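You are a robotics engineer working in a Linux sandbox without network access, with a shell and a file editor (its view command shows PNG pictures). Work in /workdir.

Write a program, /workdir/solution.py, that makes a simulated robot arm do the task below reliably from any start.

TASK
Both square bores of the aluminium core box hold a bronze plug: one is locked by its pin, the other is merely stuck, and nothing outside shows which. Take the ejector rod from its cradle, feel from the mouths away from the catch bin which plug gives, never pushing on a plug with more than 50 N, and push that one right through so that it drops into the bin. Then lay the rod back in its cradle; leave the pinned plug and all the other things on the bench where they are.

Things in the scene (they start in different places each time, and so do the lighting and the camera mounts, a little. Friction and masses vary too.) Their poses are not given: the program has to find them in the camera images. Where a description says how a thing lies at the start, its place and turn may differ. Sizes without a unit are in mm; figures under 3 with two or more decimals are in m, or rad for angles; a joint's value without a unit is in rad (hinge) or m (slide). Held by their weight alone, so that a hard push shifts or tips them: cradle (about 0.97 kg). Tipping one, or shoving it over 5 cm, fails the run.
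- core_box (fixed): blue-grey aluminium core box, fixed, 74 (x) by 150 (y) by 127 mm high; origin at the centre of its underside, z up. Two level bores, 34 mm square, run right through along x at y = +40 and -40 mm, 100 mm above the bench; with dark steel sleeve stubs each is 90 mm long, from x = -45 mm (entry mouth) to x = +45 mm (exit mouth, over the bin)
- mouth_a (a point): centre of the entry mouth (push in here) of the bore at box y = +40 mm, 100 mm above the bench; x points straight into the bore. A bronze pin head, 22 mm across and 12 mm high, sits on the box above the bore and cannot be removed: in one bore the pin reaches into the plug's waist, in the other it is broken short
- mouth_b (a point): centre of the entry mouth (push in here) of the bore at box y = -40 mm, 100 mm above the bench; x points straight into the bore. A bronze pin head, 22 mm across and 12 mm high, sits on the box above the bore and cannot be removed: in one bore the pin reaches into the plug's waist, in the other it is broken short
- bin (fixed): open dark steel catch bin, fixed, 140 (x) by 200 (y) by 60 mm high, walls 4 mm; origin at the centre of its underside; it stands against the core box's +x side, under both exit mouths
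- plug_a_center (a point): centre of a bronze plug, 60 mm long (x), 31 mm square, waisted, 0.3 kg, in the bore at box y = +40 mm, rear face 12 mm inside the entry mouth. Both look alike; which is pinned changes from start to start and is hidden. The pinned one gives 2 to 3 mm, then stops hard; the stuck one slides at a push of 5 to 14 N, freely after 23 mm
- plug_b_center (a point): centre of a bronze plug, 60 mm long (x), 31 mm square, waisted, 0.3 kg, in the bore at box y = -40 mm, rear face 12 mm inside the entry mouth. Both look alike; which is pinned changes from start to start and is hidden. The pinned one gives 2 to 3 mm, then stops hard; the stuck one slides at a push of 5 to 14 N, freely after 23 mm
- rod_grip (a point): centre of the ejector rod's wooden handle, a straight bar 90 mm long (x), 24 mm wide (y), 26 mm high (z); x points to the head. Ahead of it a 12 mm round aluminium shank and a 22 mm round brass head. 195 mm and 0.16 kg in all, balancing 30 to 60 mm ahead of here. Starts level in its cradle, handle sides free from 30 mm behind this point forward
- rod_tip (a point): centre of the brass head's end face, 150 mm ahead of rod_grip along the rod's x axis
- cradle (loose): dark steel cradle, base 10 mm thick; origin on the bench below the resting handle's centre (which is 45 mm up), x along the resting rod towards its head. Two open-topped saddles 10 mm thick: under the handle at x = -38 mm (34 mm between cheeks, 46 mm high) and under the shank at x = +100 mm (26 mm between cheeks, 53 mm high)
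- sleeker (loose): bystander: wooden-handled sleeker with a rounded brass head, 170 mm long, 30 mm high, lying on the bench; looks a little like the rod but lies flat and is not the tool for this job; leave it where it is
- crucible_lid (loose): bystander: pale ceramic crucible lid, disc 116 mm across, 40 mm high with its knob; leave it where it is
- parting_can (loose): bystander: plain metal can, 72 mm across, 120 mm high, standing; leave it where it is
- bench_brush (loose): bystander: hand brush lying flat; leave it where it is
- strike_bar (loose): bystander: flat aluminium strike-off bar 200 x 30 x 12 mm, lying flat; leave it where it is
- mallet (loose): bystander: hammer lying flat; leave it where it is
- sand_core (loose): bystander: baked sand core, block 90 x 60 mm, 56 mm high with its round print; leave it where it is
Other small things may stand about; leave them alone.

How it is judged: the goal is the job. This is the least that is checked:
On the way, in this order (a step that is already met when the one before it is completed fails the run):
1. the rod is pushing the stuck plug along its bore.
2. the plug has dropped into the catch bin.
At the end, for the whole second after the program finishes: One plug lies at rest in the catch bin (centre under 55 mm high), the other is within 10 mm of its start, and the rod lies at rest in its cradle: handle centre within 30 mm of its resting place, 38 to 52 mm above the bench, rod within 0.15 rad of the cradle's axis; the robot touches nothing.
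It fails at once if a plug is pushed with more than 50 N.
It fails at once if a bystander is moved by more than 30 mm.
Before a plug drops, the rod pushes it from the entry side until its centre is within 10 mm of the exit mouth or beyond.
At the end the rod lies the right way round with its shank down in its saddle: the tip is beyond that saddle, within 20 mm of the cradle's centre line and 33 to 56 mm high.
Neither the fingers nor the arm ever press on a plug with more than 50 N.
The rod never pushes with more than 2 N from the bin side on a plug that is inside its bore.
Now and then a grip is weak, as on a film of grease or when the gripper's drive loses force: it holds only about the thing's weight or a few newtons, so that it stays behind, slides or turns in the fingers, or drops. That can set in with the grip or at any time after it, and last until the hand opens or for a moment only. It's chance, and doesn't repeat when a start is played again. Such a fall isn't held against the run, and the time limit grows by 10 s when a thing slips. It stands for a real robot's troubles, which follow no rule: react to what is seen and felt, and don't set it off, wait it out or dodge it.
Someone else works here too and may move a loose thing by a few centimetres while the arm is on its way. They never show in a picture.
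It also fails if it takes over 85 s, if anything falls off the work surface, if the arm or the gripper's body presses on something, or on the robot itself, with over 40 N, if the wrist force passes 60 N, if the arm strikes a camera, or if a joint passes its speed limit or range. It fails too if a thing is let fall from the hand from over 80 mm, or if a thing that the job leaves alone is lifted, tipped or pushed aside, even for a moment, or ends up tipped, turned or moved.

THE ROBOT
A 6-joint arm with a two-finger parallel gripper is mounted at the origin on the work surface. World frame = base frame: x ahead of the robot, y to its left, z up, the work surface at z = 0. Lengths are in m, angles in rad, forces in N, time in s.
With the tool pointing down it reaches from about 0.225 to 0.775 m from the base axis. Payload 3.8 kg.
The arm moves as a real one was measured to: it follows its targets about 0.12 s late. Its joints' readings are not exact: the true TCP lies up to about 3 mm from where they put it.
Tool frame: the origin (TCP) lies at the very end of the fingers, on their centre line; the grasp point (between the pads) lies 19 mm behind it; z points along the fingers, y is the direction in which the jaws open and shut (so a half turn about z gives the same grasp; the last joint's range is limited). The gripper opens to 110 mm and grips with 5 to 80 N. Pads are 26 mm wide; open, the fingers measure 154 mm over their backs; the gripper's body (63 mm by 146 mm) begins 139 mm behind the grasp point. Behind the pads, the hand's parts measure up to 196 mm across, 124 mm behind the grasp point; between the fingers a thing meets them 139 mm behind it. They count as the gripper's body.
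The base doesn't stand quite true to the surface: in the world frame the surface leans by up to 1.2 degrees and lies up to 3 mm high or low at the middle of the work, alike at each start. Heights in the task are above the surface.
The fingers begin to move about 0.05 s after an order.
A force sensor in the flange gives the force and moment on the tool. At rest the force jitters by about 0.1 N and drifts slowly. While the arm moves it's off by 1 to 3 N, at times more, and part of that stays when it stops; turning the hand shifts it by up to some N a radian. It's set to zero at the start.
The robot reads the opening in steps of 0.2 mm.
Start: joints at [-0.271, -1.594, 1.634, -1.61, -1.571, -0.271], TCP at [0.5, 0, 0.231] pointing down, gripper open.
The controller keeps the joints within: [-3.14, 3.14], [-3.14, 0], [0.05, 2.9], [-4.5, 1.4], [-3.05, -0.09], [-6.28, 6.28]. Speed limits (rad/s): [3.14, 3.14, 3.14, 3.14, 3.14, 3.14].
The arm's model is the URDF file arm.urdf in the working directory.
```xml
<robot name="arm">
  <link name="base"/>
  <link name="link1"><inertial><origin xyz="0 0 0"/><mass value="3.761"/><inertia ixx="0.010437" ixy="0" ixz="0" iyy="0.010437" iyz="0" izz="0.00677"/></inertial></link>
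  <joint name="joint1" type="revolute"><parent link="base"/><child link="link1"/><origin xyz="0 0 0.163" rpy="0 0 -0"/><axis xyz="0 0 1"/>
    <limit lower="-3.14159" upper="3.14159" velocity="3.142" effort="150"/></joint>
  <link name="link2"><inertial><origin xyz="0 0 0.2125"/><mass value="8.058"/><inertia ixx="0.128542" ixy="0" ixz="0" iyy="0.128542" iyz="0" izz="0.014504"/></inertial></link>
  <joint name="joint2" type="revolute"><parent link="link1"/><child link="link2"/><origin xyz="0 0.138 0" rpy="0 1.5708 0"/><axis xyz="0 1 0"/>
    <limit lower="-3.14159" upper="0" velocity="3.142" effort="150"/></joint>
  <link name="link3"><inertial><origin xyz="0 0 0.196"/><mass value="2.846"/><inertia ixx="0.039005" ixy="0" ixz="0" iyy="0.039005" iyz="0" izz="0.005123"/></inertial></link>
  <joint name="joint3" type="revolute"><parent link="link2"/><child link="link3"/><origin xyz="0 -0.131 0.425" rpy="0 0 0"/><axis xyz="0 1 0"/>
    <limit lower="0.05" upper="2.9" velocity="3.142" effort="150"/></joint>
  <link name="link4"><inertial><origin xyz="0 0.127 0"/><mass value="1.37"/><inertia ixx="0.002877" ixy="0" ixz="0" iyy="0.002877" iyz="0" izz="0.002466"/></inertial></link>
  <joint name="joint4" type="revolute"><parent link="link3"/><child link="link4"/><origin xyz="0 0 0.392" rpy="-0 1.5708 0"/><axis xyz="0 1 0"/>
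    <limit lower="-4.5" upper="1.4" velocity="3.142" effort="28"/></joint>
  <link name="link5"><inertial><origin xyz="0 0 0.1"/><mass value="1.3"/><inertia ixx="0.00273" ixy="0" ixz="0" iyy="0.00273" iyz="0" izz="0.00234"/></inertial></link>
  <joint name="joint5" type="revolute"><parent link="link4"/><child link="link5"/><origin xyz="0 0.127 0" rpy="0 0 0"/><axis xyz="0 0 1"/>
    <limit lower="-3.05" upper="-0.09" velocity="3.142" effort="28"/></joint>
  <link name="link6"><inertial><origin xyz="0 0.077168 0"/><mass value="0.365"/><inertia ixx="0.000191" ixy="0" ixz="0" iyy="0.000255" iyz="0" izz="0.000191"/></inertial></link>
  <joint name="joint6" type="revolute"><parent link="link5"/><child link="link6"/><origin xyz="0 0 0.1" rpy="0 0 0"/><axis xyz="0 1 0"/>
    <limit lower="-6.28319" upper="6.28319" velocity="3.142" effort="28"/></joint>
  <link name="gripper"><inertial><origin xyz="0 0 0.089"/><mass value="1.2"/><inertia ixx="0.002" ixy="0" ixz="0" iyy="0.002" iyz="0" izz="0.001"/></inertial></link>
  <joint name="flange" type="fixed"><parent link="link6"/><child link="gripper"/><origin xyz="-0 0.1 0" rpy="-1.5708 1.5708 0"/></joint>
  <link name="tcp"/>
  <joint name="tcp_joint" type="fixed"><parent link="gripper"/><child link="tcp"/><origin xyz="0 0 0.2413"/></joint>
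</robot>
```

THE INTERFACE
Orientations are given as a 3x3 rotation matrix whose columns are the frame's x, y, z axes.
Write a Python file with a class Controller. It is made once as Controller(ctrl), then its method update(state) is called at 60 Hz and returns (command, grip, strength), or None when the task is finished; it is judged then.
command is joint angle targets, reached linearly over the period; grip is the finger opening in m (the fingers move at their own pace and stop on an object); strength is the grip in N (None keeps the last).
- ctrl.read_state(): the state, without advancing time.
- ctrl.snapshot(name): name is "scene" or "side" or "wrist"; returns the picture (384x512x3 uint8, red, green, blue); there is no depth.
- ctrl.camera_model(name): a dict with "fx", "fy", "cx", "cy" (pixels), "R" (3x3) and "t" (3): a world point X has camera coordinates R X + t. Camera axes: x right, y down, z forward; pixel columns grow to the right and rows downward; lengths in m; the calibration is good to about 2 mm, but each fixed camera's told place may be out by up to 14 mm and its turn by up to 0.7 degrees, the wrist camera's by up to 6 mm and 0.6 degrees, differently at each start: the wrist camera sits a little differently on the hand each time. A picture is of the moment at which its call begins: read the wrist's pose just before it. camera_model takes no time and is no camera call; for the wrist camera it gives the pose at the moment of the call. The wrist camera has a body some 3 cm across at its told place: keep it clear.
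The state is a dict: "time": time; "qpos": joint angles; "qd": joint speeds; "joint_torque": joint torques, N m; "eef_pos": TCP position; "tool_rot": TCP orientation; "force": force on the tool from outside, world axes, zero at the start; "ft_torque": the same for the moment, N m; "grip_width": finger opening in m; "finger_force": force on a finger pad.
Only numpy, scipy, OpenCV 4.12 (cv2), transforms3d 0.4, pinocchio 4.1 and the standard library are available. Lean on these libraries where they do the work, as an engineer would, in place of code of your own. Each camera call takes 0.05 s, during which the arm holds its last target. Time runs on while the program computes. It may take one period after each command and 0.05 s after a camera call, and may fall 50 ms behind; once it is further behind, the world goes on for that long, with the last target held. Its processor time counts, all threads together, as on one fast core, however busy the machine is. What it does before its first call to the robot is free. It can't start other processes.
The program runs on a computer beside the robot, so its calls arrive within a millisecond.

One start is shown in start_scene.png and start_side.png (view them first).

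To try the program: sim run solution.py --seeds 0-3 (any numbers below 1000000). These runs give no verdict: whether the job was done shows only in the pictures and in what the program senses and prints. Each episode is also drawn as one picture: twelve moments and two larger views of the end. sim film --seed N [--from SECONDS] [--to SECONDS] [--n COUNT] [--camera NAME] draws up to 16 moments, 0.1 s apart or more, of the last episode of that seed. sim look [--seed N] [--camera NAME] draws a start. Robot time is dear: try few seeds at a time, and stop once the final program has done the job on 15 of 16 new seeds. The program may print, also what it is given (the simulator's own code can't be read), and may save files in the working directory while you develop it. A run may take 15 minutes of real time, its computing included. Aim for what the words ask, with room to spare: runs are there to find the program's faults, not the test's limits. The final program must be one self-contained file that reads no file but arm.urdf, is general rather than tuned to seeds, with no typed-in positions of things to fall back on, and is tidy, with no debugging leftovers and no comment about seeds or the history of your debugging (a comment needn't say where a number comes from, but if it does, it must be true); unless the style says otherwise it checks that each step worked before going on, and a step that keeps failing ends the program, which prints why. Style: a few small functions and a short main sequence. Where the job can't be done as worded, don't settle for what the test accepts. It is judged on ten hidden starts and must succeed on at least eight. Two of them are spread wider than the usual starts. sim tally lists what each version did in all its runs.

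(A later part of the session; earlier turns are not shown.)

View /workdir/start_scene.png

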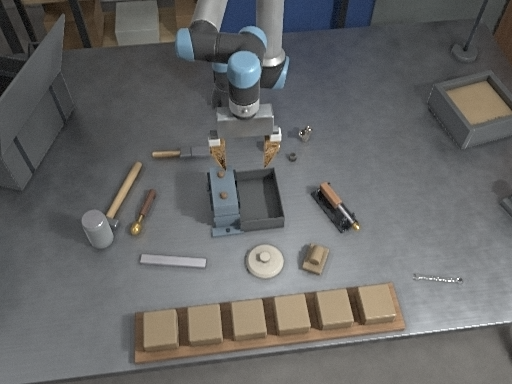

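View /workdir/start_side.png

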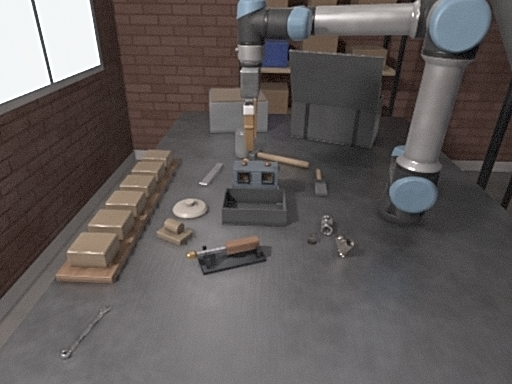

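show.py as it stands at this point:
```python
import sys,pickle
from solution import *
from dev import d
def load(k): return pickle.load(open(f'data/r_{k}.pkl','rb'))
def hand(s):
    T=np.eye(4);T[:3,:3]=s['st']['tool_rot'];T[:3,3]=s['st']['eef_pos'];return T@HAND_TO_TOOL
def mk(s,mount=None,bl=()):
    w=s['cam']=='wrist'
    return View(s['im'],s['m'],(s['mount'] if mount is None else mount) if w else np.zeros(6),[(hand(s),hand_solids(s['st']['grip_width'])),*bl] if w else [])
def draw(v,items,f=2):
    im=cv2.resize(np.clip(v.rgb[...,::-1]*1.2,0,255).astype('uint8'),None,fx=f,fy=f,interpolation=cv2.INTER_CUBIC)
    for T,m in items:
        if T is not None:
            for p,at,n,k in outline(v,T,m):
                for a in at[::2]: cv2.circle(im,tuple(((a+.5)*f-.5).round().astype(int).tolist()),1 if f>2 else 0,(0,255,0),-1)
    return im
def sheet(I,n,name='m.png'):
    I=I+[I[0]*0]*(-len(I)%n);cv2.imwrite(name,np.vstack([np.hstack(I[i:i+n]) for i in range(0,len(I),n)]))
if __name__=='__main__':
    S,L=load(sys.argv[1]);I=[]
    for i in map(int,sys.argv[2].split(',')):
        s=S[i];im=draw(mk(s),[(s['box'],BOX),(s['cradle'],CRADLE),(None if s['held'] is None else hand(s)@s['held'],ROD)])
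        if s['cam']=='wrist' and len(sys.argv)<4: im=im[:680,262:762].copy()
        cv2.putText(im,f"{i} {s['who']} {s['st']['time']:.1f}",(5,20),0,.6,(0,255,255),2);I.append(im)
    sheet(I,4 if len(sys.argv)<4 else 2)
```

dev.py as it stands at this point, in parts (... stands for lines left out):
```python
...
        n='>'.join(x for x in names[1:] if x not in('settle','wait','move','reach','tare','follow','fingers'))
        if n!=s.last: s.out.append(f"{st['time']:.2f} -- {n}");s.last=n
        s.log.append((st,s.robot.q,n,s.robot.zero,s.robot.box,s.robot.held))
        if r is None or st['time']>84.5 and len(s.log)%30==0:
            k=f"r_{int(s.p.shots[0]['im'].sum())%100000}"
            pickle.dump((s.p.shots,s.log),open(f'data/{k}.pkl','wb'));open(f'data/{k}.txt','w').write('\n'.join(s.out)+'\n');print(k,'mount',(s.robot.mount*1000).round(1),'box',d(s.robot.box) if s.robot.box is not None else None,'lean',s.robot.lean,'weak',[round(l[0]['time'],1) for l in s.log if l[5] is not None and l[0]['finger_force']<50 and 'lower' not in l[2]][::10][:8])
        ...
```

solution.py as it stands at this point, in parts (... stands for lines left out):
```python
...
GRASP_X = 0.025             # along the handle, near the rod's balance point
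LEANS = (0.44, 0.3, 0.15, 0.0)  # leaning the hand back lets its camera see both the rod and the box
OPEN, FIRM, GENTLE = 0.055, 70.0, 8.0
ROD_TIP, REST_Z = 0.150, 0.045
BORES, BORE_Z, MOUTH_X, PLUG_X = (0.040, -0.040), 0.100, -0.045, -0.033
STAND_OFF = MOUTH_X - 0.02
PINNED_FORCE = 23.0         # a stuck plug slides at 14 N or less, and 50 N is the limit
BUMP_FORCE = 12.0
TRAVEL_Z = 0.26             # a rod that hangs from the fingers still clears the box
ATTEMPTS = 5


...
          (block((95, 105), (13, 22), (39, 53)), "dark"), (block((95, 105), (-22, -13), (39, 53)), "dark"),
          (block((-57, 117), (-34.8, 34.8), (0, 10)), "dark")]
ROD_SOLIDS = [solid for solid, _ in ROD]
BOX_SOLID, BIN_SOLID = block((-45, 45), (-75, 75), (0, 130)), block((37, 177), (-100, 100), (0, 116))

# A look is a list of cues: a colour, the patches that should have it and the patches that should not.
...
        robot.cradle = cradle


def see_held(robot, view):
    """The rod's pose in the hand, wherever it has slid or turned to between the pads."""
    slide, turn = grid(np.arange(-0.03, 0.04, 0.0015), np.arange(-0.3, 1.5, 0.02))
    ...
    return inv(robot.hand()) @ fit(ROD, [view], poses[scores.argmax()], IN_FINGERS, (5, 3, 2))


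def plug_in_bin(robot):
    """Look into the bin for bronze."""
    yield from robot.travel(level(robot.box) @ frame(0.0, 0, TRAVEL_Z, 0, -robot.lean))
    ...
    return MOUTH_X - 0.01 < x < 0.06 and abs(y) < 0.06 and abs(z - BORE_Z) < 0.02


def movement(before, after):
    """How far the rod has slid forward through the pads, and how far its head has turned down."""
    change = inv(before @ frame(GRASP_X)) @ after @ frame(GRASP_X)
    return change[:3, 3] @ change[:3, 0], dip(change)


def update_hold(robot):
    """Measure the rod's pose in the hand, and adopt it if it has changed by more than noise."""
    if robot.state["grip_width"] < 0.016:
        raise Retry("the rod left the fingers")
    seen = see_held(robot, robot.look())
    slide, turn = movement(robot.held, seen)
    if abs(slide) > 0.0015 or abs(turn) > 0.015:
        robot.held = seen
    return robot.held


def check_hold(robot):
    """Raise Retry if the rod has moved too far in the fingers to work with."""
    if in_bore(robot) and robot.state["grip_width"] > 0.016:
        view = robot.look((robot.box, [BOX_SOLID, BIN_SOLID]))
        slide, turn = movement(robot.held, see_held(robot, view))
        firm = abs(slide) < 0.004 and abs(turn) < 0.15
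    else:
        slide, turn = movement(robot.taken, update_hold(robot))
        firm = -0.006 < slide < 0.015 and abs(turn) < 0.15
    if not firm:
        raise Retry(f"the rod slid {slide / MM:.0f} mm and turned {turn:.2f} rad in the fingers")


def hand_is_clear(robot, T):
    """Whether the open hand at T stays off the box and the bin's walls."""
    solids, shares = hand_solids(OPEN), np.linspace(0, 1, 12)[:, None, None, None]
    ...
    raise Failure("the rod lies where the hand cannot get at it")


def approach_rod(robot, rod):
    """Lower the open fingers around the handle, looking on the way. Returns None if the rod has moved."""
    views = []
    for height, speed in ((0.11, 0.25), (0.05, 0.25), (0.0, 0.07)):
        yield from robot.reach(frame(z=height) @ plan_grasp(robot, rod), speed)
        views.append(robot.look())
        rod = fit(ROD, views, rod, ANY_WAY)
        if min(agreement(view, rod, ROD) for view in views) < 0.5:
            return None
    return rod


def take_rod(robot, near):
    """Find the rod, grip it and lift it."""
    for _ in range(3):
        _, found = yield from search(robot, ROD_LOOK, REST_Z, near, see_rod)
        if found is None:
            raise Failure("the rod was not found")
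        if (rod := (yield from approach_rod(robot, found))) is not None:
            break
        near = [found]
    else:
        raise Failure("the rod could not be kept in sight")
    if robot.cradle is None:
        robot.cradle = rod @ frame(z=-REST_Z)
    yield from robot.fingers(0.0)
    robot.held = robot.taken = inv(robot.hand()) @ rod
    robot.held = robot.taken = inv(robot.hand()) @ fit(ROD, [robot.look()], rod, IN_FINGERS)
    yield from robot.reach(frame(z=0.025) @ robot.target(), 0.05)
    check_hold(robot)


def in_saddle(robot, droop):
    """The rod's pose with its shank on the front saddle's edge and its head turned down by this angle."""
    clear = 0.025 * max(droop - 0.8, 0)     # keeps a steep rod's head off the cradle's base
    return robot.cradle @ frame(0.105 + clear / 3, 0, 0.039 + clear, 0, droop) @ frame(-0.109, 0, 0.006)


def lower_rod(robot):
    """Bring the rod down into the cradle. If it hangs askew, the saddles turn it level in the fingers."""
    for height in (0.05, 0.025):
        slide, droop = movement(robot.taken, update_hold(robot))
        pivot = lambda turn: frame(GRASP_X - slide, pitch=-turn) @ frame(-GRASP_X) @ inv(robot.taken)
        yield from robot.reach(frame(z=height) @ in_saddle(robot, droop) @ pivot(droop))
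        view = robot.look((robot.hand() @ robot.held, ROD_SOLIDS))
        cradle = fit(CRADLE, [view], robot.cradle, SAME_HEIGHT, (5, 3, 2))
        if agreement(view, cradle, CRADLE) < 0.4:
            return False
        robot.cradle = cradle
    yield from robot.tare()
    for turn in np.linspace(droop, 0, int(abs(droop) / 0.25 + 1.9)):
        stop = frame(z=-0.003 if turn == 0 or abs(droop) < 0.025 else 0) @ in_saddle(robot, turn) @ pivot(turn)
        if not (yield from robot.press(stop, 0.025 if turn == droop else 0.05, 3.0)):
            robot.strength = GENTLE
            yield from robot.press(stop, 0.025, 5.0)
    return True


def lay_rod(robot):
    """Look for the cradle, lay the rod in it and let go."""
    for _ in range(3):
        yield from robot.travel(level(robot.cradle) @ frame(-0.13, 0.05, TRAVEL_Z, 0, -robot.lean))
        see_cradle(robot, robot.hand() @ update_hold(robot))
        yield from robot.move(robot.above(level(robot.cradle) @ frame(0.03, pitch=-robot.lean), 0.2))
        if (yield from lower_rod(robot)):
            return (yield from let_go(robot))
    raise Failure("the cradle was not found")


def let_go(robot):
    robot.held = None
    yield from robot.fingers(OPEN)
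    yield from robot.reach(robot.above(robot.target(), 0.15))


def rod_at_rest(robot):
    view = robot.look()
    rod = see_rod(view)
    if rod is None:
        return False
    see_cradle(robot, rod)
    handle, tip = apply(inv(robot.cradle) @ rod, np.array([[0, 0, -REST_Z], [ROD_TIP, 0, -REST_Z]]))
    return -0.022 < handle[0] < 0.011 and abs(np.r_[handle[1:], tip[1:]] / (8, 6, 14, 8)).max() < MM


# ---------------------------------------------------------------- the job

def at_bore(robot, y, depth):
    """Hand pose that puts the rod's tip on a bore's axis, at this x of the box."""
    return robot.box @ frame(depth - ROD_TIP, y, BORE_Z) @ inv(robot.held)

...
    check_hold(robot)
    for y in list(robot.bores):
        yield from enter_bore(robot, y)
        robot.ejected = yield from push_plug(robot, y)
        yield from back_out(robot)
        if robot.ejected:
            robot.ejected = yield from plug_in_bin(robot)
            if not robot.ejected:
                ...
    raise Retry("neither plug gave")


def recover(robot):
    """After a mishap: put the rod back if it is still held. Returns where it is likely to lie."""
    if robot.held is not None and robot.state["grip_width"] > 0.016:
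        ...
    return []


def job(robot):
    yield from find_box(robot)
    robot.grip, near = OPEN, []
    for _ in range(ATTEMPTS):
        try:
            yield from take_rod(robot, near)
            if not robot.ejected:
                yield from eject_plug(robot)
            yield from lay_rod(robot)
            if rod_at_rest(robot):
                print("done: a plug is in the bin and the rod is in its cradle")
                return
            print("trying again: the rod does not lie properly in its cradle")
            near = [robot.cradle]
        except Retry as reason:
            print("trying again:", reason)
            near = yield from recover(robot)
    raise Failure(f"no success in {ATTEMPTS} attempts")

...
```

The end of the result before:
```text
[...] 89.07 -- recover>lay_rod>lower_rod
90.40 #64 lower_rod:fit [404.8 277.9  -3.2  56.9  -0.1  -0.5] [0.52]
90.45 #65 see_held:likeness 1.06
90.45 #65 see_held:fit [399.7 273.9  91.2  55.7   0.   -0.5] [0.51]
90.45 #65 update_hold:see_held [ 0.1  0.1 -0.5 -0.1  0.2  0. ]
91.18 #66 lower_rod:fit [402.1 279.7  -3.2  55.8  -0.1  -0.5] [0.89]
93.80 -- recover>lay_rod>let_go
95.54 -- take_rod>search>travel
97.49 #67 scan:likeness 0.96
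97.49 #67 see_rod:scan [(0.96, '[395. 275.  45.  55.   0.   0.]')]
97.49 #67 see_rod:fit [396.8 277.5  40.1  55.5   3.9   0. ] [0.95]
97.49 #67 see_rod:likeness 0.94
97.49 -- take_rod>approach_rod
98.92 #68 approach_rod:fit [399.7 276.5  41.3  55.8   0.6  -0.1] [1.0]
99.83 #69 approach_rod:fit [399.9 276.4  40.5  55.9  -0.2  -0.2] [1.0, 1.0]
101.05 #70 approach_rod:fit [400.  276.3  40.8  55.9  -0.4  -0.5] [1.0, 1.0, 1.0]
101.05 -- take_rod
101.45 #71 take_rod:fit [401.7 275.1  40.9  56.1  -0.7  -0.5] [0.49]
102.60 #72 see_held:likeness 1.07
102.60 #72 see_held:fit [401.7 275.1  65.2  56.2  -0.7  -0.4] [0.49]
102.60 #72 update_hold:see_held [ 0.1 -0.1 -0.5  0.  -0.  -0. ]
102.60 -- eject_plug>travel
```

```bash
cd /workdir; grep -v likeness data/r_53503.txt | sed -n 12,36p;  grep 'see_held:likeness' data/r_53503.txt | head; grep -v likeness data/r_4768.txt | tail -42; python show.py 53503 13,15,16,17,19,21,22,23
```

View /workdir/m.png

```text
8.00 #6 see_rod:scan [(0.88, '[390. 465.  45.  55.   0.   0.]')]
8.00 #6 see_rod:fit [390.3 464.7  41.1  55.2   2.    0. ] [1.0]
8.00 -- take_rod>approach_rod
9.22 #7 approach_rod:fit [392.3 465.2  42.1  55.    0.3   0. ] [1.0]
10.09 #8 approach_rod:fit [392.1 465.2  42.   55.   -0.2  -0. ] [1.0, 1.0]
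11.07 #9 approach_rod:fit [392.  465.4  42.4  54.9  -0.2  -0. ] [1.0, 1.0, 1.0]
11.07 -- take_rod
11.47 #10 take_rod:fit [392.5 465.   42.4  55.   -0.4  -0. ] [1.0]
12.22 #11 see_held:fit [392.4 465.   67.   55.   -0.4  -0. ] [0.98]
12.22 #11 update_hold:see_held [ 0.1  0.1 -0.  -0.   0.1  0. ]
12.22 -- eject_plug>travel
15.46 #12 see_held:fit [ 487.2 -153.3  277.3   86.4   -0.5   -0.6] [0.97]
15.46 #12 update_hold:see_held [ 0.1  0.6 -0.  -0.2 -0.1 -0. ]
15.46 -- eject_plug>enter_bore
16.71 #13 see_held:fit [ 487.  -153.3   97.2   86.4   -0.3   -0.6] [0.98]
16.71 #13 update_hold:see_held [ 0.1  0.7 -0.  -0.2  0.2 -0. ]
16.76 #14 enter_bore:fit [540.4  60.   -0.5  86.6  -0.5  -0.7] [1.0]
18.57 -- eject_plug>push_plug
19.84 #15 see_held:fit [ 488.  -116.5   97.5   86.5   -1.    -0.7] [0.96]
19.84 #15 check_hold:see_held [ 0.1  0.8 -0.  -0.1 -0.5 -0. ]
21.16 #16 see_held:fit [ 488.6 -107.6   97.5   86.5   -1.1   -0.7] [0.93]
21.16 #16 check_hold:see_held [ 0.   0.7  0.  -0.1 -0.7  0. ]
22.02 #17 see_held:fit [489.1 -97.5  97.6  86.4  -0.4  -0.7] [0.95]
22.02 #17 check_hold:see_held [ 0.   0.7  0.  -0.2  0.  -0. ]
23.02 #18 see_held:fit [490.5 -73.6  97.8  86.6  -0.8  -0.7] [0.93]
12.22 #11 see_held:likeness 0.94
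15.46 #12 see_held:likeness 0.97
16.71 #13 see_held:likeness 0.98
19.84 #15 see_held:likeness 0.41
21.16 #16 see_held:likeness 0.41
22.02 #17 see_held:likeness 0.41
23.02 #18 see_held:likeness 0.41
24.18 #19 see_held:likeness 0.15
28.54 #20 see_held:likeness 0.93
29.69 #22 see_held:likeness 0.92
11.84 #10 take_rod:fit [396.1 276.2  43.3  59.9  -0.1   0.1] [1.0]
12.61 #11 see_held:fit [396.2 276.2  67.   59.9  -0.4   0.1] [0.93]
12.61 #11 update_hold:see_held [ 0.2 -0.1 -1.   0.1 -0.3 -0. ]
12.61 -- eject_plug>travel
15.81 #12 see_held:fit [ 605.4 -288.1  277.7   94.5   -1.2   -0.4] [0.97]
15.81 #12 update_hold:see_held [ 0.   0.8 -0.5 -0.3 -0.8  0. ]
15.81 -- eject_plug>enter_bore
17.02 #13 see_held:fit [ 606.5 -288.1   99.5   95.    -1.2   -0.4] [0.69]
17.02 #13 update_hold:see_held [ 0.  -0.3  0.   0.1 -0.8 -0. ]
17.07 #14 enter_bore:fit [626.7 -69.3   1.5  95.   -0.4  -0.5] [0.96]
18.91 -- eject_plug>push_plug
20.18 #15 see_held:fit [ 600.6 -251.8   99.8   95.1   -0.2   -0.5] [1.0]
20.18 #15 check_hold:see_held [-0.3  1.  -0.   0.1  0.2 -0. ]
21.49 #16 see_held:fit [ 599.8 -242.8   99.9   95.    -0.2   -0.5] [1.0]
21.49 #16 check_hold:see_held [-0.2  1.  -0.   0.1  0.1 -0. ]
22.34 #17 see_held:fit [ 599.1 -232.5   99.9   95.    -0.4   -0.4] [0.89]
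22.34 #17 check_hold:see_held [-0.1  0.8 -0.  -0.   0.  -0. ]
23.34 #18 see_held:fit [ 598.9 -208.5  100.1   95.1   -1.1   -0.5] [0.67]
23.34 #18 check_hold:see_held [ 0.  -1.1 -0.   0.1 -0.7  0. ]
24.51 #19 see_held:fit [ 594.1 -179.7  100.3   94.9   -0.6   -0.4] [0.79]
24.51 #19 check_hold:see_held [ 0.   1.2 -0.  -0.1 -0.2 -0. ]
24.51 -- eject_plug>back_out
25.84 -- eject_plug>plug_in_bin>travel
28.06 #20 see_held:fit [ 628.9 -100.3  279.6   94.3   -0.7    0.1] [1.0]
28.06 #20 update_hold:see_held [-0.   0.8 -0.  -0.6  0.  -0. ]
28.06 -- lay_rod>travel
30.01 #22 see_held:fit [271.4 162.3 278.1  59.2  -0.8   0.1] [1.0]
30.01 #22 update_hold:see_held [-0.1  1.  -0.  -0.7 -0.  -0. ]
30.06 #23 see_cradle:fit [398.2 278.1  -1.7  60.3   0.1   0.1] [1.0]
30.01 -- lay_rod
31.21 #24 see_held:fit [393.6 274.4 218.9  59.5  -0.7   0.2] [0.97]
31.21 #24 update_hold:see_held [ 0.1  1.  -0.5 -0.6 -0.   0. ]
31.21 -- lay_rod>lower_rod
32.36 #25 lower_rod:fit [396.8 277.   -1.7  60.1   0.1   0.1] [1.0]
32.41 #26 see_held:fit [395.6 275.   93.1  59.8   0.3   0.1] [1.0]
32.41 #26 update_hold:see_held [ 0.   0.7 -0.  -0.5  0.2 -0. ]
33.12 #27 lower_rod:fit [396.5 277.   -1.7  59.9   0.1   0.1] [1.0]
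34.94 -- lay_rod>let_go
36.44 #28 see_rod:scan [(1.08, '[395. 270.  45.  60.   0.   0.]')]
36.44 #28 see_rod:fit [394.7 273.9  43.   59.7   1.4   0. ] [0.96]
36.59 #29 see_cradle:fit [396.7 277.   -1.7  59.9   0.1   0.1] [0.99]
36.44 --
```

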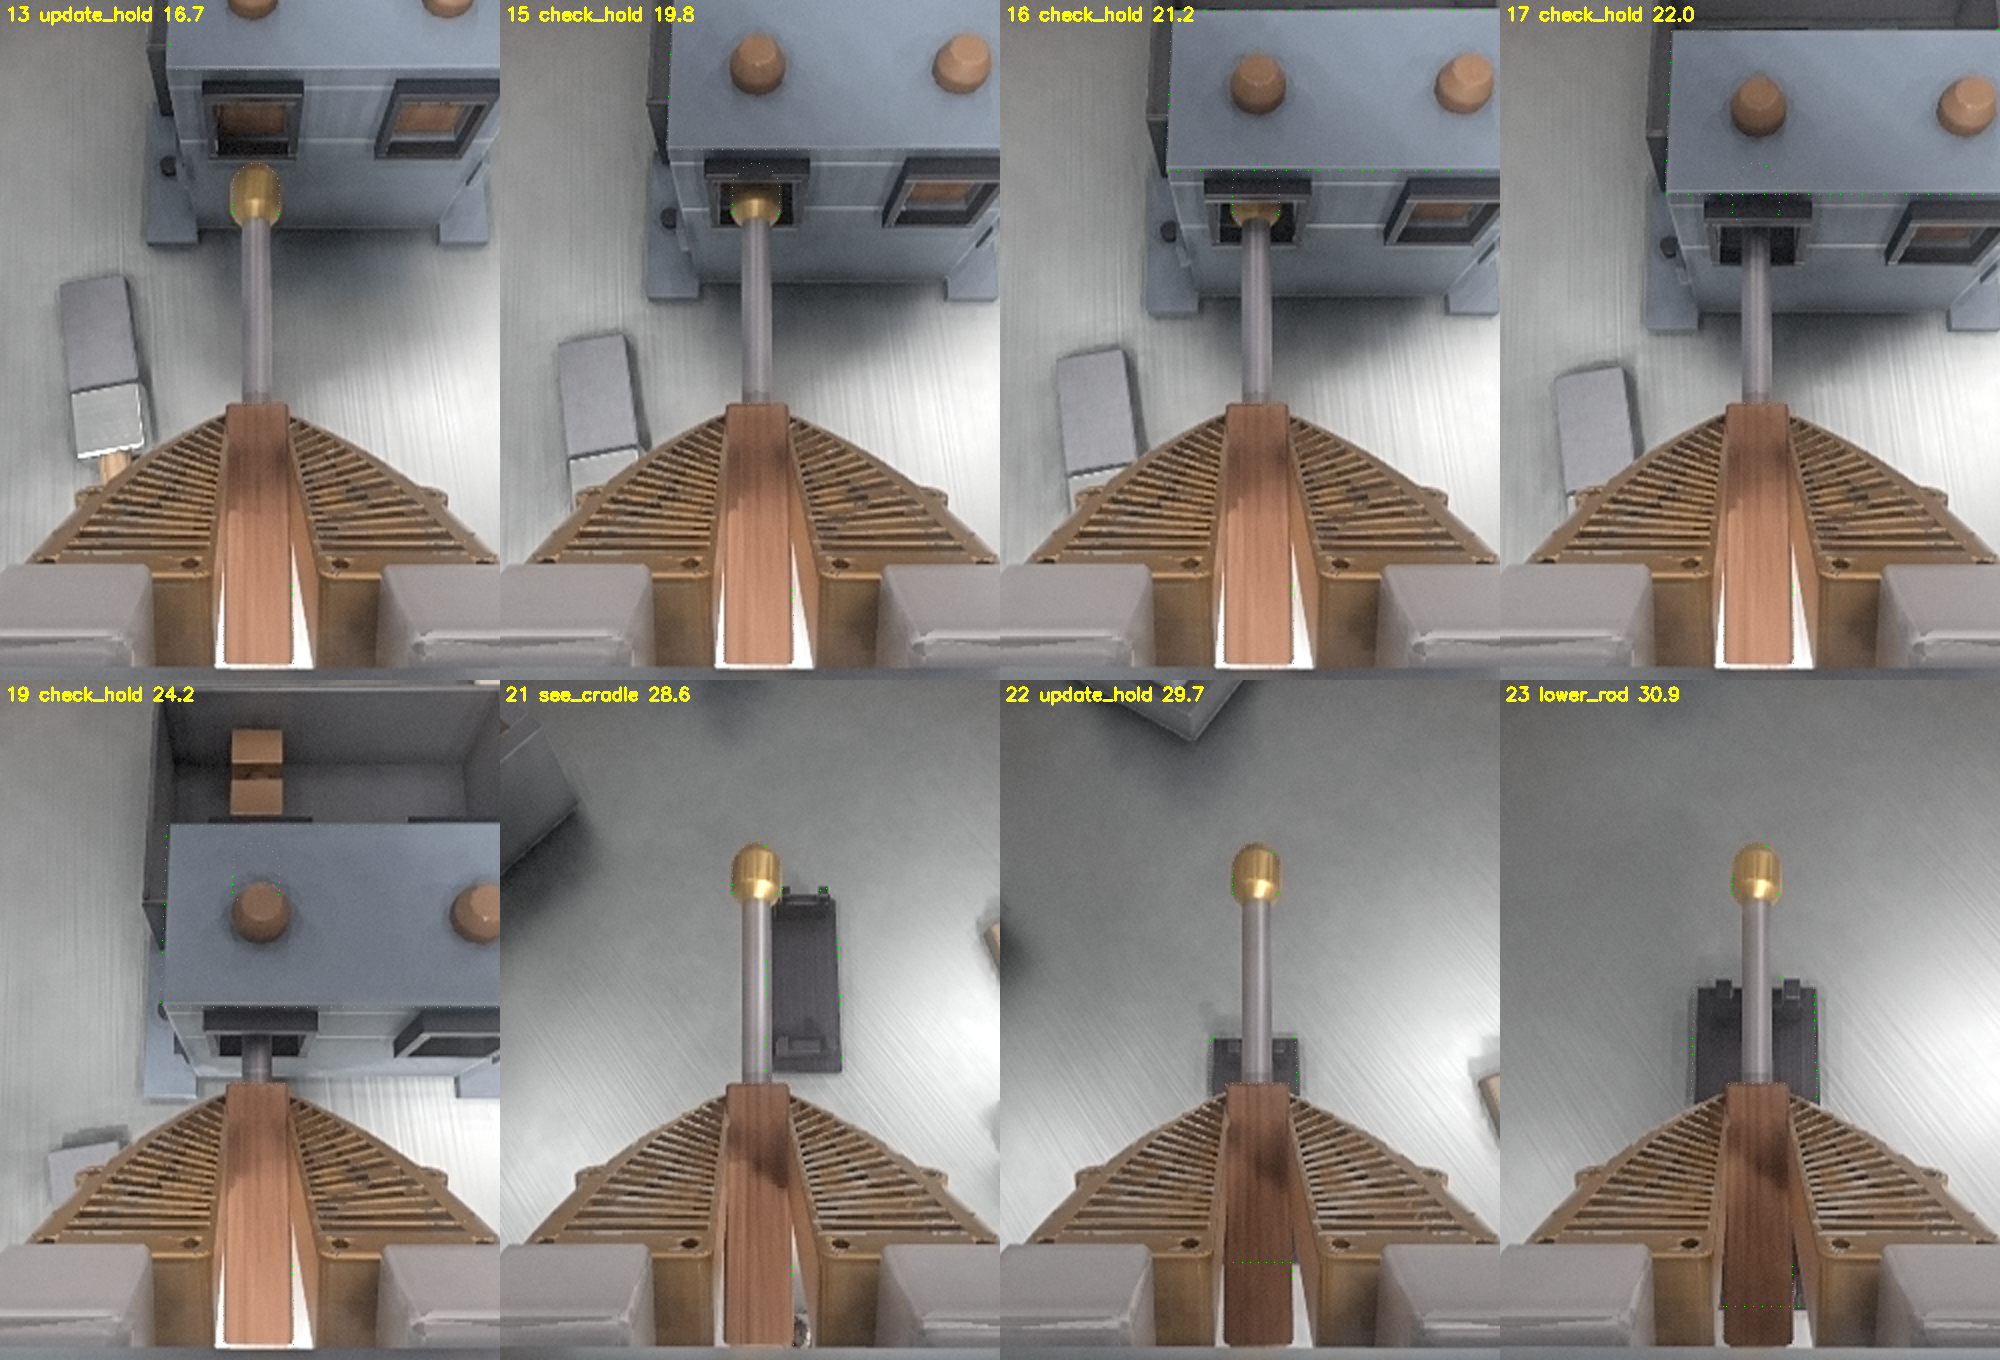

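```bash
cd /workdir; cat > ed.py <<'E'
s=open('solution.py').read()
def rep(a,b):
    global s
    assert s.count(a)==1,a
    s=s.replace(a,b)
def between(a,b,new):
    global s
    i=s.index(a);j=s.index(b,i);s=s[:i]+new+s[j:]
def save(): open('solution.py','w').write(s)
E
python - <<'E'
from ed import *
rep("BOX_SOLID, BIN_SOLID = block((-45, 45), (-75, 75), (0, 130)), block((37, 177), (-100, 100), (0, 116))",
"BOX_SOLID = block((-45, 45), (-75, 75), (0, 130))\nPAST_MOUTHS = block((-45, 300), (-100, 100), (116, 130))   # hides all that lies beyond the mouths' upper lips")
rep("ATTEMPTS = 5","ATTEMPTS = 7")
between("def see_held(","def plug_in_bin",'''def shifted(held, slide, turn):
    """The rod's pose after it has slid forward through the pads and its head has turned down."""
    return held @ frame(GRASP_X, pitch=turn) @ frame(slide - GRASP_X)


def movement(before, after):
    """The slide and the turn between two poses of the rod in the hand."""
    change = inv(before @ frame(GRASP_X)) @ after @ frame(GRASP_X)
    return change[:3, 3] @ change[:3, 0], dip(change)


def see_held(robot, view, start, turns):
    """The rod's pose in the hand, searched for among slides and these turns from a starting pose."""
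    if robot.state["grip_width"] < EMPTY:
        raise Retry("the rod left the fingers")
    slide, turn = grid(np.arange(-0.03, 0.04, 0.0015), turns)
    poses = robot.hand() @ shifted(start, slide, turn)
    scores = likeness(view, HELD_LOOK, poses) - 0.1 * abs(turn) - abs(slide)
    if scores.max() < 0.15:     # hanging straight down, the handle hides the rest
        return shifted(robot.taken, 0, 1.45)
    return inv(robot.hand()) @ fit(ROD, [view], poses[scores.argmax()], IN_FINGERS, (5, 3, 2))


''')
rep("ROD_TIP, REST_Z","EMPTY = 0.016               # a smaller opening than this holds no handle\nROD_TIP, REST_Z")
between('''def movement(before, after):
    """How far''',"def hand_is_clear",'''def update_hold(robot):
    """Measure the rod's pose in the hand, and adopt it if it has changed by more than noise."""
    seen = see_held(robot, robot.look(), robot.taken, np.arange(-0.3, 1.5, 0.02))
    slide, turn = movement(robot.held, seen)
    if abs(slide) > 0.0015 or abs(turn) > 0.02:
        robot.held = seen
    return robot.held


def check_hold(robot):
    """Raise Retry if the rod has moved too far in the fingers to work with."""
    if in_bore(robot):  # the head is either held level by the bore or hangs well below it
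        seen = see_held(robot, robot.look((robot.box, [PAST_MOUTHS])), robot.held, np.r_[0, 0.35:1.5:0.03])
        slide, turn = movement(robot.held, seen)
    else:
        slide, turn = movement(robot.taken, update_hold(robot))
    if abs(slide) > 0.004 + 0.004 * (not in_bore(robot)) or abs(turn) > 0.2:
        raise Retry(f"the rod slid {slide / MM:.0f} mm and turned {turn:.2f} rad in the fingers")


''')
between("def approach_rod(","def in_saddle",'''def approach_rod(robot, rod):
    """Lower the open fingers around the handle, looking on the way. Returns the rod's pose."""
    grasp, views = plan_grasp(robot, rod), []
    change = inv(robot.target()) @ grasp
    if norm(grasp[:2, 3] - robot.target()[:2, 3]) > 0.08 or abs(heading(change)) > 0.6:
        yield from robot.travel(grasp)
    for height, speed in ((0.11, 0.25), (0.05, 0.25), (0.0, 0.07)):
        yield from robot.reach(frame(z=height) @ plan_grasp(robot, rod), speed)
        views.append(robot.look())
        rod = fit(ROD, views, rod, ANY_WAY)
        if min(agreement(view, rod, ROD) for view in views) < 0.5:
            raise Retry("the rod is no longer where it was seen")
    return rod


def take_rod(robot):
    """Find the rod, grip it, and make sure that it comes up with the hand."""
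    rod = see_rod(robot.look())
    if rod is None:
        _, rod = yield from search(robot, ROD_LOOK, REST_Z, [], see_rod)
    if rod is None:
        raise Failure("the rod was not found")
    rod = yield from approach_rod(robot, rod)
    if robot.taken is None:
        robot.cradle = rod @ frame(z=-REST_Z)
    yield from robot.fingers(0.0)
    grasp = robot.target()
    robot.held = robot.taken = inv(robot.hand()) @ fit(ROD, [robot.look()], rod, IN_FINGERS)
    yield from robot.reach(frame(z=0.025) @ grasp, 0.05)
    slide, turn = movement(robot.taken, update_hold(robot))
    if abs(slide) > 0.003 or abs(turn) > 0.05:
        yield from robot.press(grasp, 0.04, 5.0)
        robot.held = None
        raise Retry("the rod did not come up with the hand")


''')
between("def lower_rod(","# ---------------------------------------------------------------- the job",'''def lower_rod(robot):
    """Bring the rod down into the cradle. If it hangs askew, the saddles turn it level in the fingers."""
    slide, droop = movement(robot.taken, update_hold(robot))
    stops = [in_saddle(robot, turn) @ inv(shifted(robot.taken, slide, turn))
             for turn in np.r_[droop:0.05:-0.25, 0]]
    yield from robot.reach(frame(z=0.025) @ stops[0])
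    yield from robot.tare()
    for stop in stops + [frame(z=-0.004) @ stops[-1]]:
        if not (yield from robot.press(stop, 0.035, 3.0 if robot.strength == FIRM else 5.0)):
            robot.strength = GENTLE


def hover_over_cradle(robot):
    """Find the cradle from behind, then again from just above it. Returns how well the close view fits."""
    yield from robot.travel(level(robot.cradle) @ frame(-0.13, 0.05, TRAVEL_Z, 0, -robot.lean))
    see_cradle(robot, robot.hand() @ update_hold(robot))
    hang = 0.13 * np.sin(max(movement(robot.taken, robot.held)[1], 0))
    yield from robot.reach(frame(z=0.04 + hang) @ in_saddle(robot, 0) @ inv(robot.taken))
    view = robot.look((robot.hand() @ robot.held, ROD_SOLIDS))
    cradle = fit(CRADLE, [view], robot.cradle, SAME_HEIGHT)
    if (quality := agreement(view, cradle, CRADLE)) > 0.5:
        robot.cradle = cradle
    return quality


def free_hand(robot):
    """Lay the rod in its cradle if it is held, then open the fingers and lift them clear."""
    if robot.held is not None and robot.state["grip_width"] > EMPTY:
        yield from back_out(robot)
        for needed in (0.7, 0.5, 0.3):
            if (yield from hover_over_cradle(robot)) > needed:
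                break
        else:
            raise Failure("the cradle was not found")
        yield from lower_rod(robot)
    robot.held = None
    yield from robot.fingers(OPEN)
    yield from robot.reach(robot.above(robot.target(), 0.14))


def rod_at_rest(robot):
    """Whether the rod is seen to lie in both saddles."""
    rod = see_rod(robot.look())
    if rod is None:
        return False
    see_cradle(robot, rod)
    handle, tip = apply(inv(robot.cradle) @ rod, block((0, 150), [0], [-45])) / MM
    return -22 < handle[0] < 10 and np.all(abs(np.r_[handle[1:], tip[1:]]) < (8, 10, 14, 16))


''')
between("def recover(","class Controller",'''def job(robot):
    yield from find_box(robot)
    for _ in range(ATTEMPTS):
        try:
            yield from free_hand(robot)
            if robot.ejected and rod_at_rest(robot):
                print("done: a plug is in the bin and the rod is in its cradle")
                return
            yield from take_rod(robot)
            if not robot.ejected:
                yield from eject_plug(robot)
        except Retry as reason:
            print("trying again:", reason)
    raise Failure(f"no success in {ATTEMPTS} attempts")


''')
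rep('''        robot.ejected = yield from push_plug(robot, y)
        yield from back_out(robot)
        if robot.ejected:''','''        gave = yield from push_plug(robot, y)
        yield from back_out(robot)
        if gave:''')
save()
d=open('dev.py').read()
d=d.replace("if r is None or st['time']>84.5 and len(s.log)%30==0:","if r is None or st['time']>84.5 and not hasattr(s,'dumped'):\n            s.dumped=1")
open('dev.py','w').write(d)
E
cat > t6.py <<'E'
from solution import *
import pickle,glob,time
from dev import d
exec(open('t2.py').read().split('for f in')[0])
for f in sorted(glob.glob('data/p1*')):
    V=[mk(s) for s in pickle.load(open(f,'rb'))[0]];print(f)
    for i in (0,3,4,5,6):
        t=time.time();r=see_rod(V[i]);print(i,None if r is None else d(r),round(time.time()-t,2),end=' | ')
    print()
E
OMP_NUM_THREADS=1 python t6.py; sim run dev.py --seeds 1,10,11,6
```

```text
data/p1_1799218049.pkl
0 None 1.62 | 3 None 0.91 | 4 None 0.96 | 5 [428.4 358.6  32.   30.2  -3.7   0.3] 0.11 | 6 [429.2 354.8  38.4  30.2  -6.    1.1] 0.11 | 
data/p1_51953503.pkl
0 None 0.44 | 3 None 0.41 | 4 None 0.54 | 5 None 0.59 | 6 None 0.44 | 
data/p1_62655734.pkl
0 [515.9 284.1  45.   30.   -1.    0.2] 0.24 | 3 None 0.5 | 4 None 0.59 | 5 [521.2 278.9  51.1  30.5   1.6  -0. ] 0.11 | 6 [523.7 278.1  47.1  30.8  -1.3  -0.6] 0.11 | 
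data/p1_64018516.pkl
0 [417.  291.1  24.3  30.   -4.5   0.3] 0.34 | 3 [ 684.4 -228.3   23.3  122.7   -2.3   -0. ] 0.21 | 4 None 0.63 | 5 [420.3 270.8  31.8  33.1  -1.7   0.3] 0.14 | 6 [424.9 269.6  40.8  33.5   1.2   0. ] 0.14 | 
data/p1_64994325.pkl
0 None 0.65 | 3 None 0.77 | 4 None 0.81 | 5 [364.9 243.5  42.9  63.1   0.8   0.2] 0.12 | 6 [362.5 245.6  33.2  61.7  -3.3   0.1] 0.11 | 
data/p1_68304768.pkl
0 [385.6 279.1  34.4  60.3  -0.9   0.1] 0.24 | 3 None 0.55 | 4 None 0.59 | 5 [392.7 274.6  36.8  60.6  -1.3   0.3] 0.11 | 6 [394.4 272.9  40.2  60.6  -0.9   0.4] 0.11 | 
seed 1: ran (38.41 s, 2.49 s of it while the program computed)
  peaks (forces smoothed over 0.04 s; joint_speed as a share of its limit): {'wrist_N': 4.01, 'joint_speed': 0.73}
  printed:
    done: a plug is in the bin and the rod is in its cradle
    r_61494 mount [ -3.8   3.7  -1.8  -0.2  -3.  -11. ] box [502.6  60.6  -0.3 103.6  -0.4  -0.4] lean 0.44 weak []
seed 10: ran (42.6 s, 1.87 s of it while the program computed)
  peaks (forces smoothed over 0.04 s; joint_speed as a share of its limit): {'wrist_N': 23.28, 'joint_speed': 0.73}
  printed:
    done: a plug is in the bin and the rod is in its cradle
    r_18516 mount [-4.6  2.9  1.7 -0.7 -2.3 -9.2] box [549.6 -60.5   0.1  97.2  -0.4  -0.6] lean 0.44 weak []
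seed 11: ran (37.84 s, 2.26 s of it while the program computed)
  peaks (forces smoothed over 0.04 s; joint_speed as a share of its limit): {'wrist_N': 3.64, 'joint_speed': 0.73}
  printed:
    done: a plug is in the bin and the rod is in its cradle
    r_94325 mount [ 1.1  4.4 -0.4 -1.1  3.2  3. ] box [ 479.6 -118.1   -1.    94.    -0.2   -0.9] lean 0.44 weak []
seed 6: ran (43.46 s, 2.24 s of it while the program computed)
  peaks (forces smoothed over 0.04 s; joint_speed as a share of its limit): {'wrist_N': 22.93, 'joint_speed': 0.73}
  printed:
    done: a plug is in the bin and the rod is in its cradle
    r_55734 mount [ 1.3  3.6 -7.3  2.3 -1.5 -7.7] box [ 604.8 -114.9   -0.    87.2   -0.4   -0.7] lean 0.44 weak []
seed 1 drawn, picture: /workdir/pics/film_19_1.png
seed 6 drawn, picture: /workdir/pics/film_19_6.png
seed 10 drawn, picture: /workdir/pics/film_19_10.png
seed 11 drawn, picture: /workdir/pics/film_19_11.png
4 run
```

View /workdir/pics/film_19_6.png

```bash
cd /workdir; cat > t7.py <<'E'
from solution import *
import pickle,glob,time
from dev import d
from show import draw
exec(open('t2.py').read().split('for f in')[0])
V=[mk(s) for s in pickle.load(open('data/p1_64018516.pkl','rb'))[0]];v=V[3];r=see_rod(v);print(likeness(v,ROD_LOOK,r[None]),agreement(v,r,ROD));cv2.imwrite('m.png',draw(v,[(r,ROD)],3))
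E
python t7.py; for k in 61494 18516 94325 55734; do grep -E 'approach_rod:fit|cradle:fit|see_rod:(fit|like)' data/r_$k.txt; echo; done
```

View /workdir/m.png

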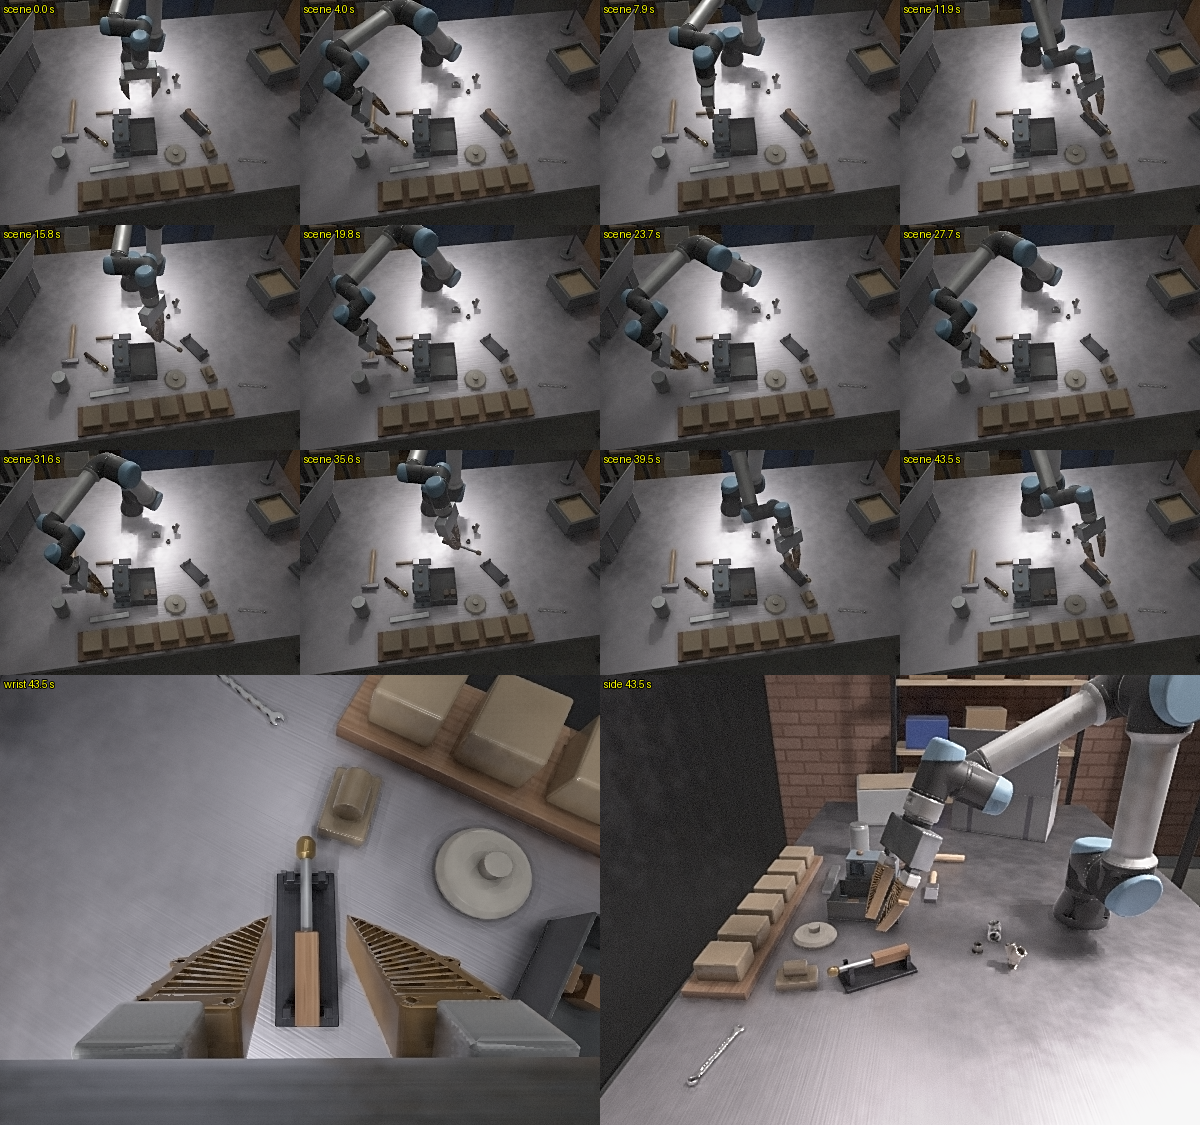

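```text
[0.62048029] 0.8947368421052632
5.87 #4 see_rod:fit [ 473.9 -188.1   43.8  142.9   -2.6    0.1] [0.45]
5.87 #4 see_rod:fit [ 483.5 -204.3   17.7  126.7   -0.     0. ] [0.94]
5.87 #4 see_rod:likeness 0.27
5.87 #4 see_rod:fit [ 488.5 -171.6   86.6  162.3    1.5   -0. ] [0.28]
5.87 #4 see_rod:fit [ 498.  -137.2  141.9  132.6    2.5   -0.1] [0.42]
9.57 #7 see_rod:fit [437.5 354.7  39.4  30.9   2.3  -0. ] [0.95]
9.57 #7 see_rod:likeness 0.75
10.78 #8 approach_rod:fit [439.5 354.7  43.7  30.8   0.6  -0. ] [1.0]
11.63 #9 approach_rod:fit [439.6 354.9  43.9  30.8   0.3  -0. ] [1.0, 1.0]
12.63 #10 approach_rod:fit [439.5 354.9  43.8  30.9  -0.2   0. ] [1.0, 1.0, 1.0]
31.47 #24 see_cradle:fit [441.9 354.2  -1.2  32.   -0.2   0. ] [1.0]
33.17 #25 hover_over_cradle:fit [440.6 354.8  -1.2  31.   -0.2   0. ] [1.0]
36.59 #27 see_rod:fit [437.2 352.6  41.9  30.7   0.4  -0. ] [0.95]
36.59 #27 see_rod:likeness 0.84
36.73 #28 see_cradle:fit [440.2 354.6  -1.2  30.9  -0.2   0. ] [0.99]

5.57 #4 see_rod:fit [ 541.9 -238.2   65.6  165.4   -0.4    0. ] [0.31]
5.57 #4 see_rod:fit [ 524.4 -256.    22.1  167.3    0.1   -0. ] [0.43]
5.57 #4 see_rod:fit [ 541.7 -234.9   70.1  167.3    2.4    0.1] [0.26]
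5.57 #4 see_rod:fit [ 453.7 -143.9  116.6  -34.7   -0.2   -0.1] [0.12]
8.88 #7 see_rod:fit [430.5 271.4  38.6  32.8   1.8  -0. ] [0.95]
8.88 #7 see_rod:likeness 1.01
10.18 #8 approach_rod:fit [431.7 270.3  42.8  33.    0.4  -0. ] [1.0]
11.04 #9 approach_rod:fit [431.6 270.2  42.4  33.1  -0.3   0. ] [1.0, 1.0]
12.04 #10 approach_rod:fit [431.5 270.1  43.5  33.1  -0.3   0.1] [1.0, 1.0, 1.0]
35.74 #28 see_cradle:fit [434.9 271.   -1.5  34.4  -0.3   0.1] [1.0]
37.41 #29 hover_over_cradle:fit [432.6 270.5  -1.5  33.1  -0.3   0.1] [1.0]
40.88 #31 see_rod:fit [429.3 268.7  42.1  32.8   0.4  -0. ] [1.0]
40.88 #31 see_rod:likeness 1.05
41.07 #32 see_cradle:fit [432.6 270.4  -1.5  33.1  -0.3   0.1] [0.91]

5.97 #4 see_rod:fit [ 705.8 -284.5   42.7  -33.1   -0.5    0.1] [0.71]
5.97 #4 see_rod:likeness 0.15
5.97 #4 see_rod:fit [ 505.3 -265.8  -24.     7.5    9.6   -0.3] [0.49]
5.97 #4 see_rod:fit [ 683.6 -266.7   87.4  -31.2   -0.3    0. ] [0.7]
5.97 #4 see_rod:likeness 0.15
5.97 #4 see_rod:fit [721.8 -35.1 152.5  84.6   7.8   0.7] [0.75]
5.97 #4 see_rod:likeness 0.15
9.47 #7 see_rod:fit [365.9 252.7  39.3  62.7   1.7  -0. ] [1.0]
9.47 #7 see_rod:likeness 1.01
10.72 #8 approach_rod:fit [367.5 252.7  41.5  62.4   0.4  -0. ] [1.0]
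11.59 #9 approach_rod:fit [367.2 252.8  41.6  62.5   0.1  -0.1] [1.0, 1.0]
12.59 #10 approach_rod:fit [366.8 252.8  40.7  62.5  -0.5  -0.3] [1.0, 1.0, 1.0]
31.02 #24 see_cradle:fit [370.7 254.   -4.3  62.7  -0.5  -0.3] [1.0]
32.69 #25 hover_over_cradle:fit [368.  253.1  -4.3  62.6  -0.5  -0.3] [1.0]
36.06 #27 see_rod:fit [366.8 249.3  40.4  62.3  -0.1  -0.1] [1.0]
36.06 #27 see_rod:likeness 1.03
36.16 #28 see_cradle:fit [368.8 252.7  -4.3  62.6  -0.5  -0.3] [1.0]

6.06 #4 see_rod:fit [ 478.5 -218.2   51.2    3.2    5.    -0.1] [0.3]
6.06 #4 see_rod:fit [ 452.4 -242.    -5.7   -0.8    2.4    0. ] [0.27]
6.06 #4 see_rod:fit [ 481.9 -230.9   69.5   10.2    8.4    0. ] [0.54]
6.06 #4 see_rod:fit [ 539.5 -305.4  125.7   58.4    2.2   -0. ] [0.12]
9.49 #7 see_rod:fit [522.2 279.6  43.2  30.    3.4  -0. ] [1.0]
9.49 #7 see_rod:likeness 1.02
10.78 #8 approach_rod:fit [524.3 279.1  42.4  30.1   0.5  -0. ] [1.0]
11.66 #9 approach_rod:fit [524.5 279.1  42.3  30.1   0.   -0.1] [1.0, 1.0]
12.64 #10 approach_rod:fit [524.6 279.2  42.6  30.1  -0.2  -0.2] [1.0, 1.0, 1.0]
36.71 #28 see_cradle:fit [525.5 281.5  -2.4  30.   -0.2  -0.2] [1.0]
38.32 #29 hover_over_cradle:fit [525.7 279.4  -2.4  30.2  -0.2  -0.2] [1.0]
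41.73 #31 see_rod:fit [521.4 277.5  42.5  30.1   0.7   0. ] [1.0]
41.73 #31 see_rod:likeness 1.07
41.87 #32 see_cradle:fit [525.2 278.9  -2.4  30.1  -0.2  -0.2] [1.0]
```

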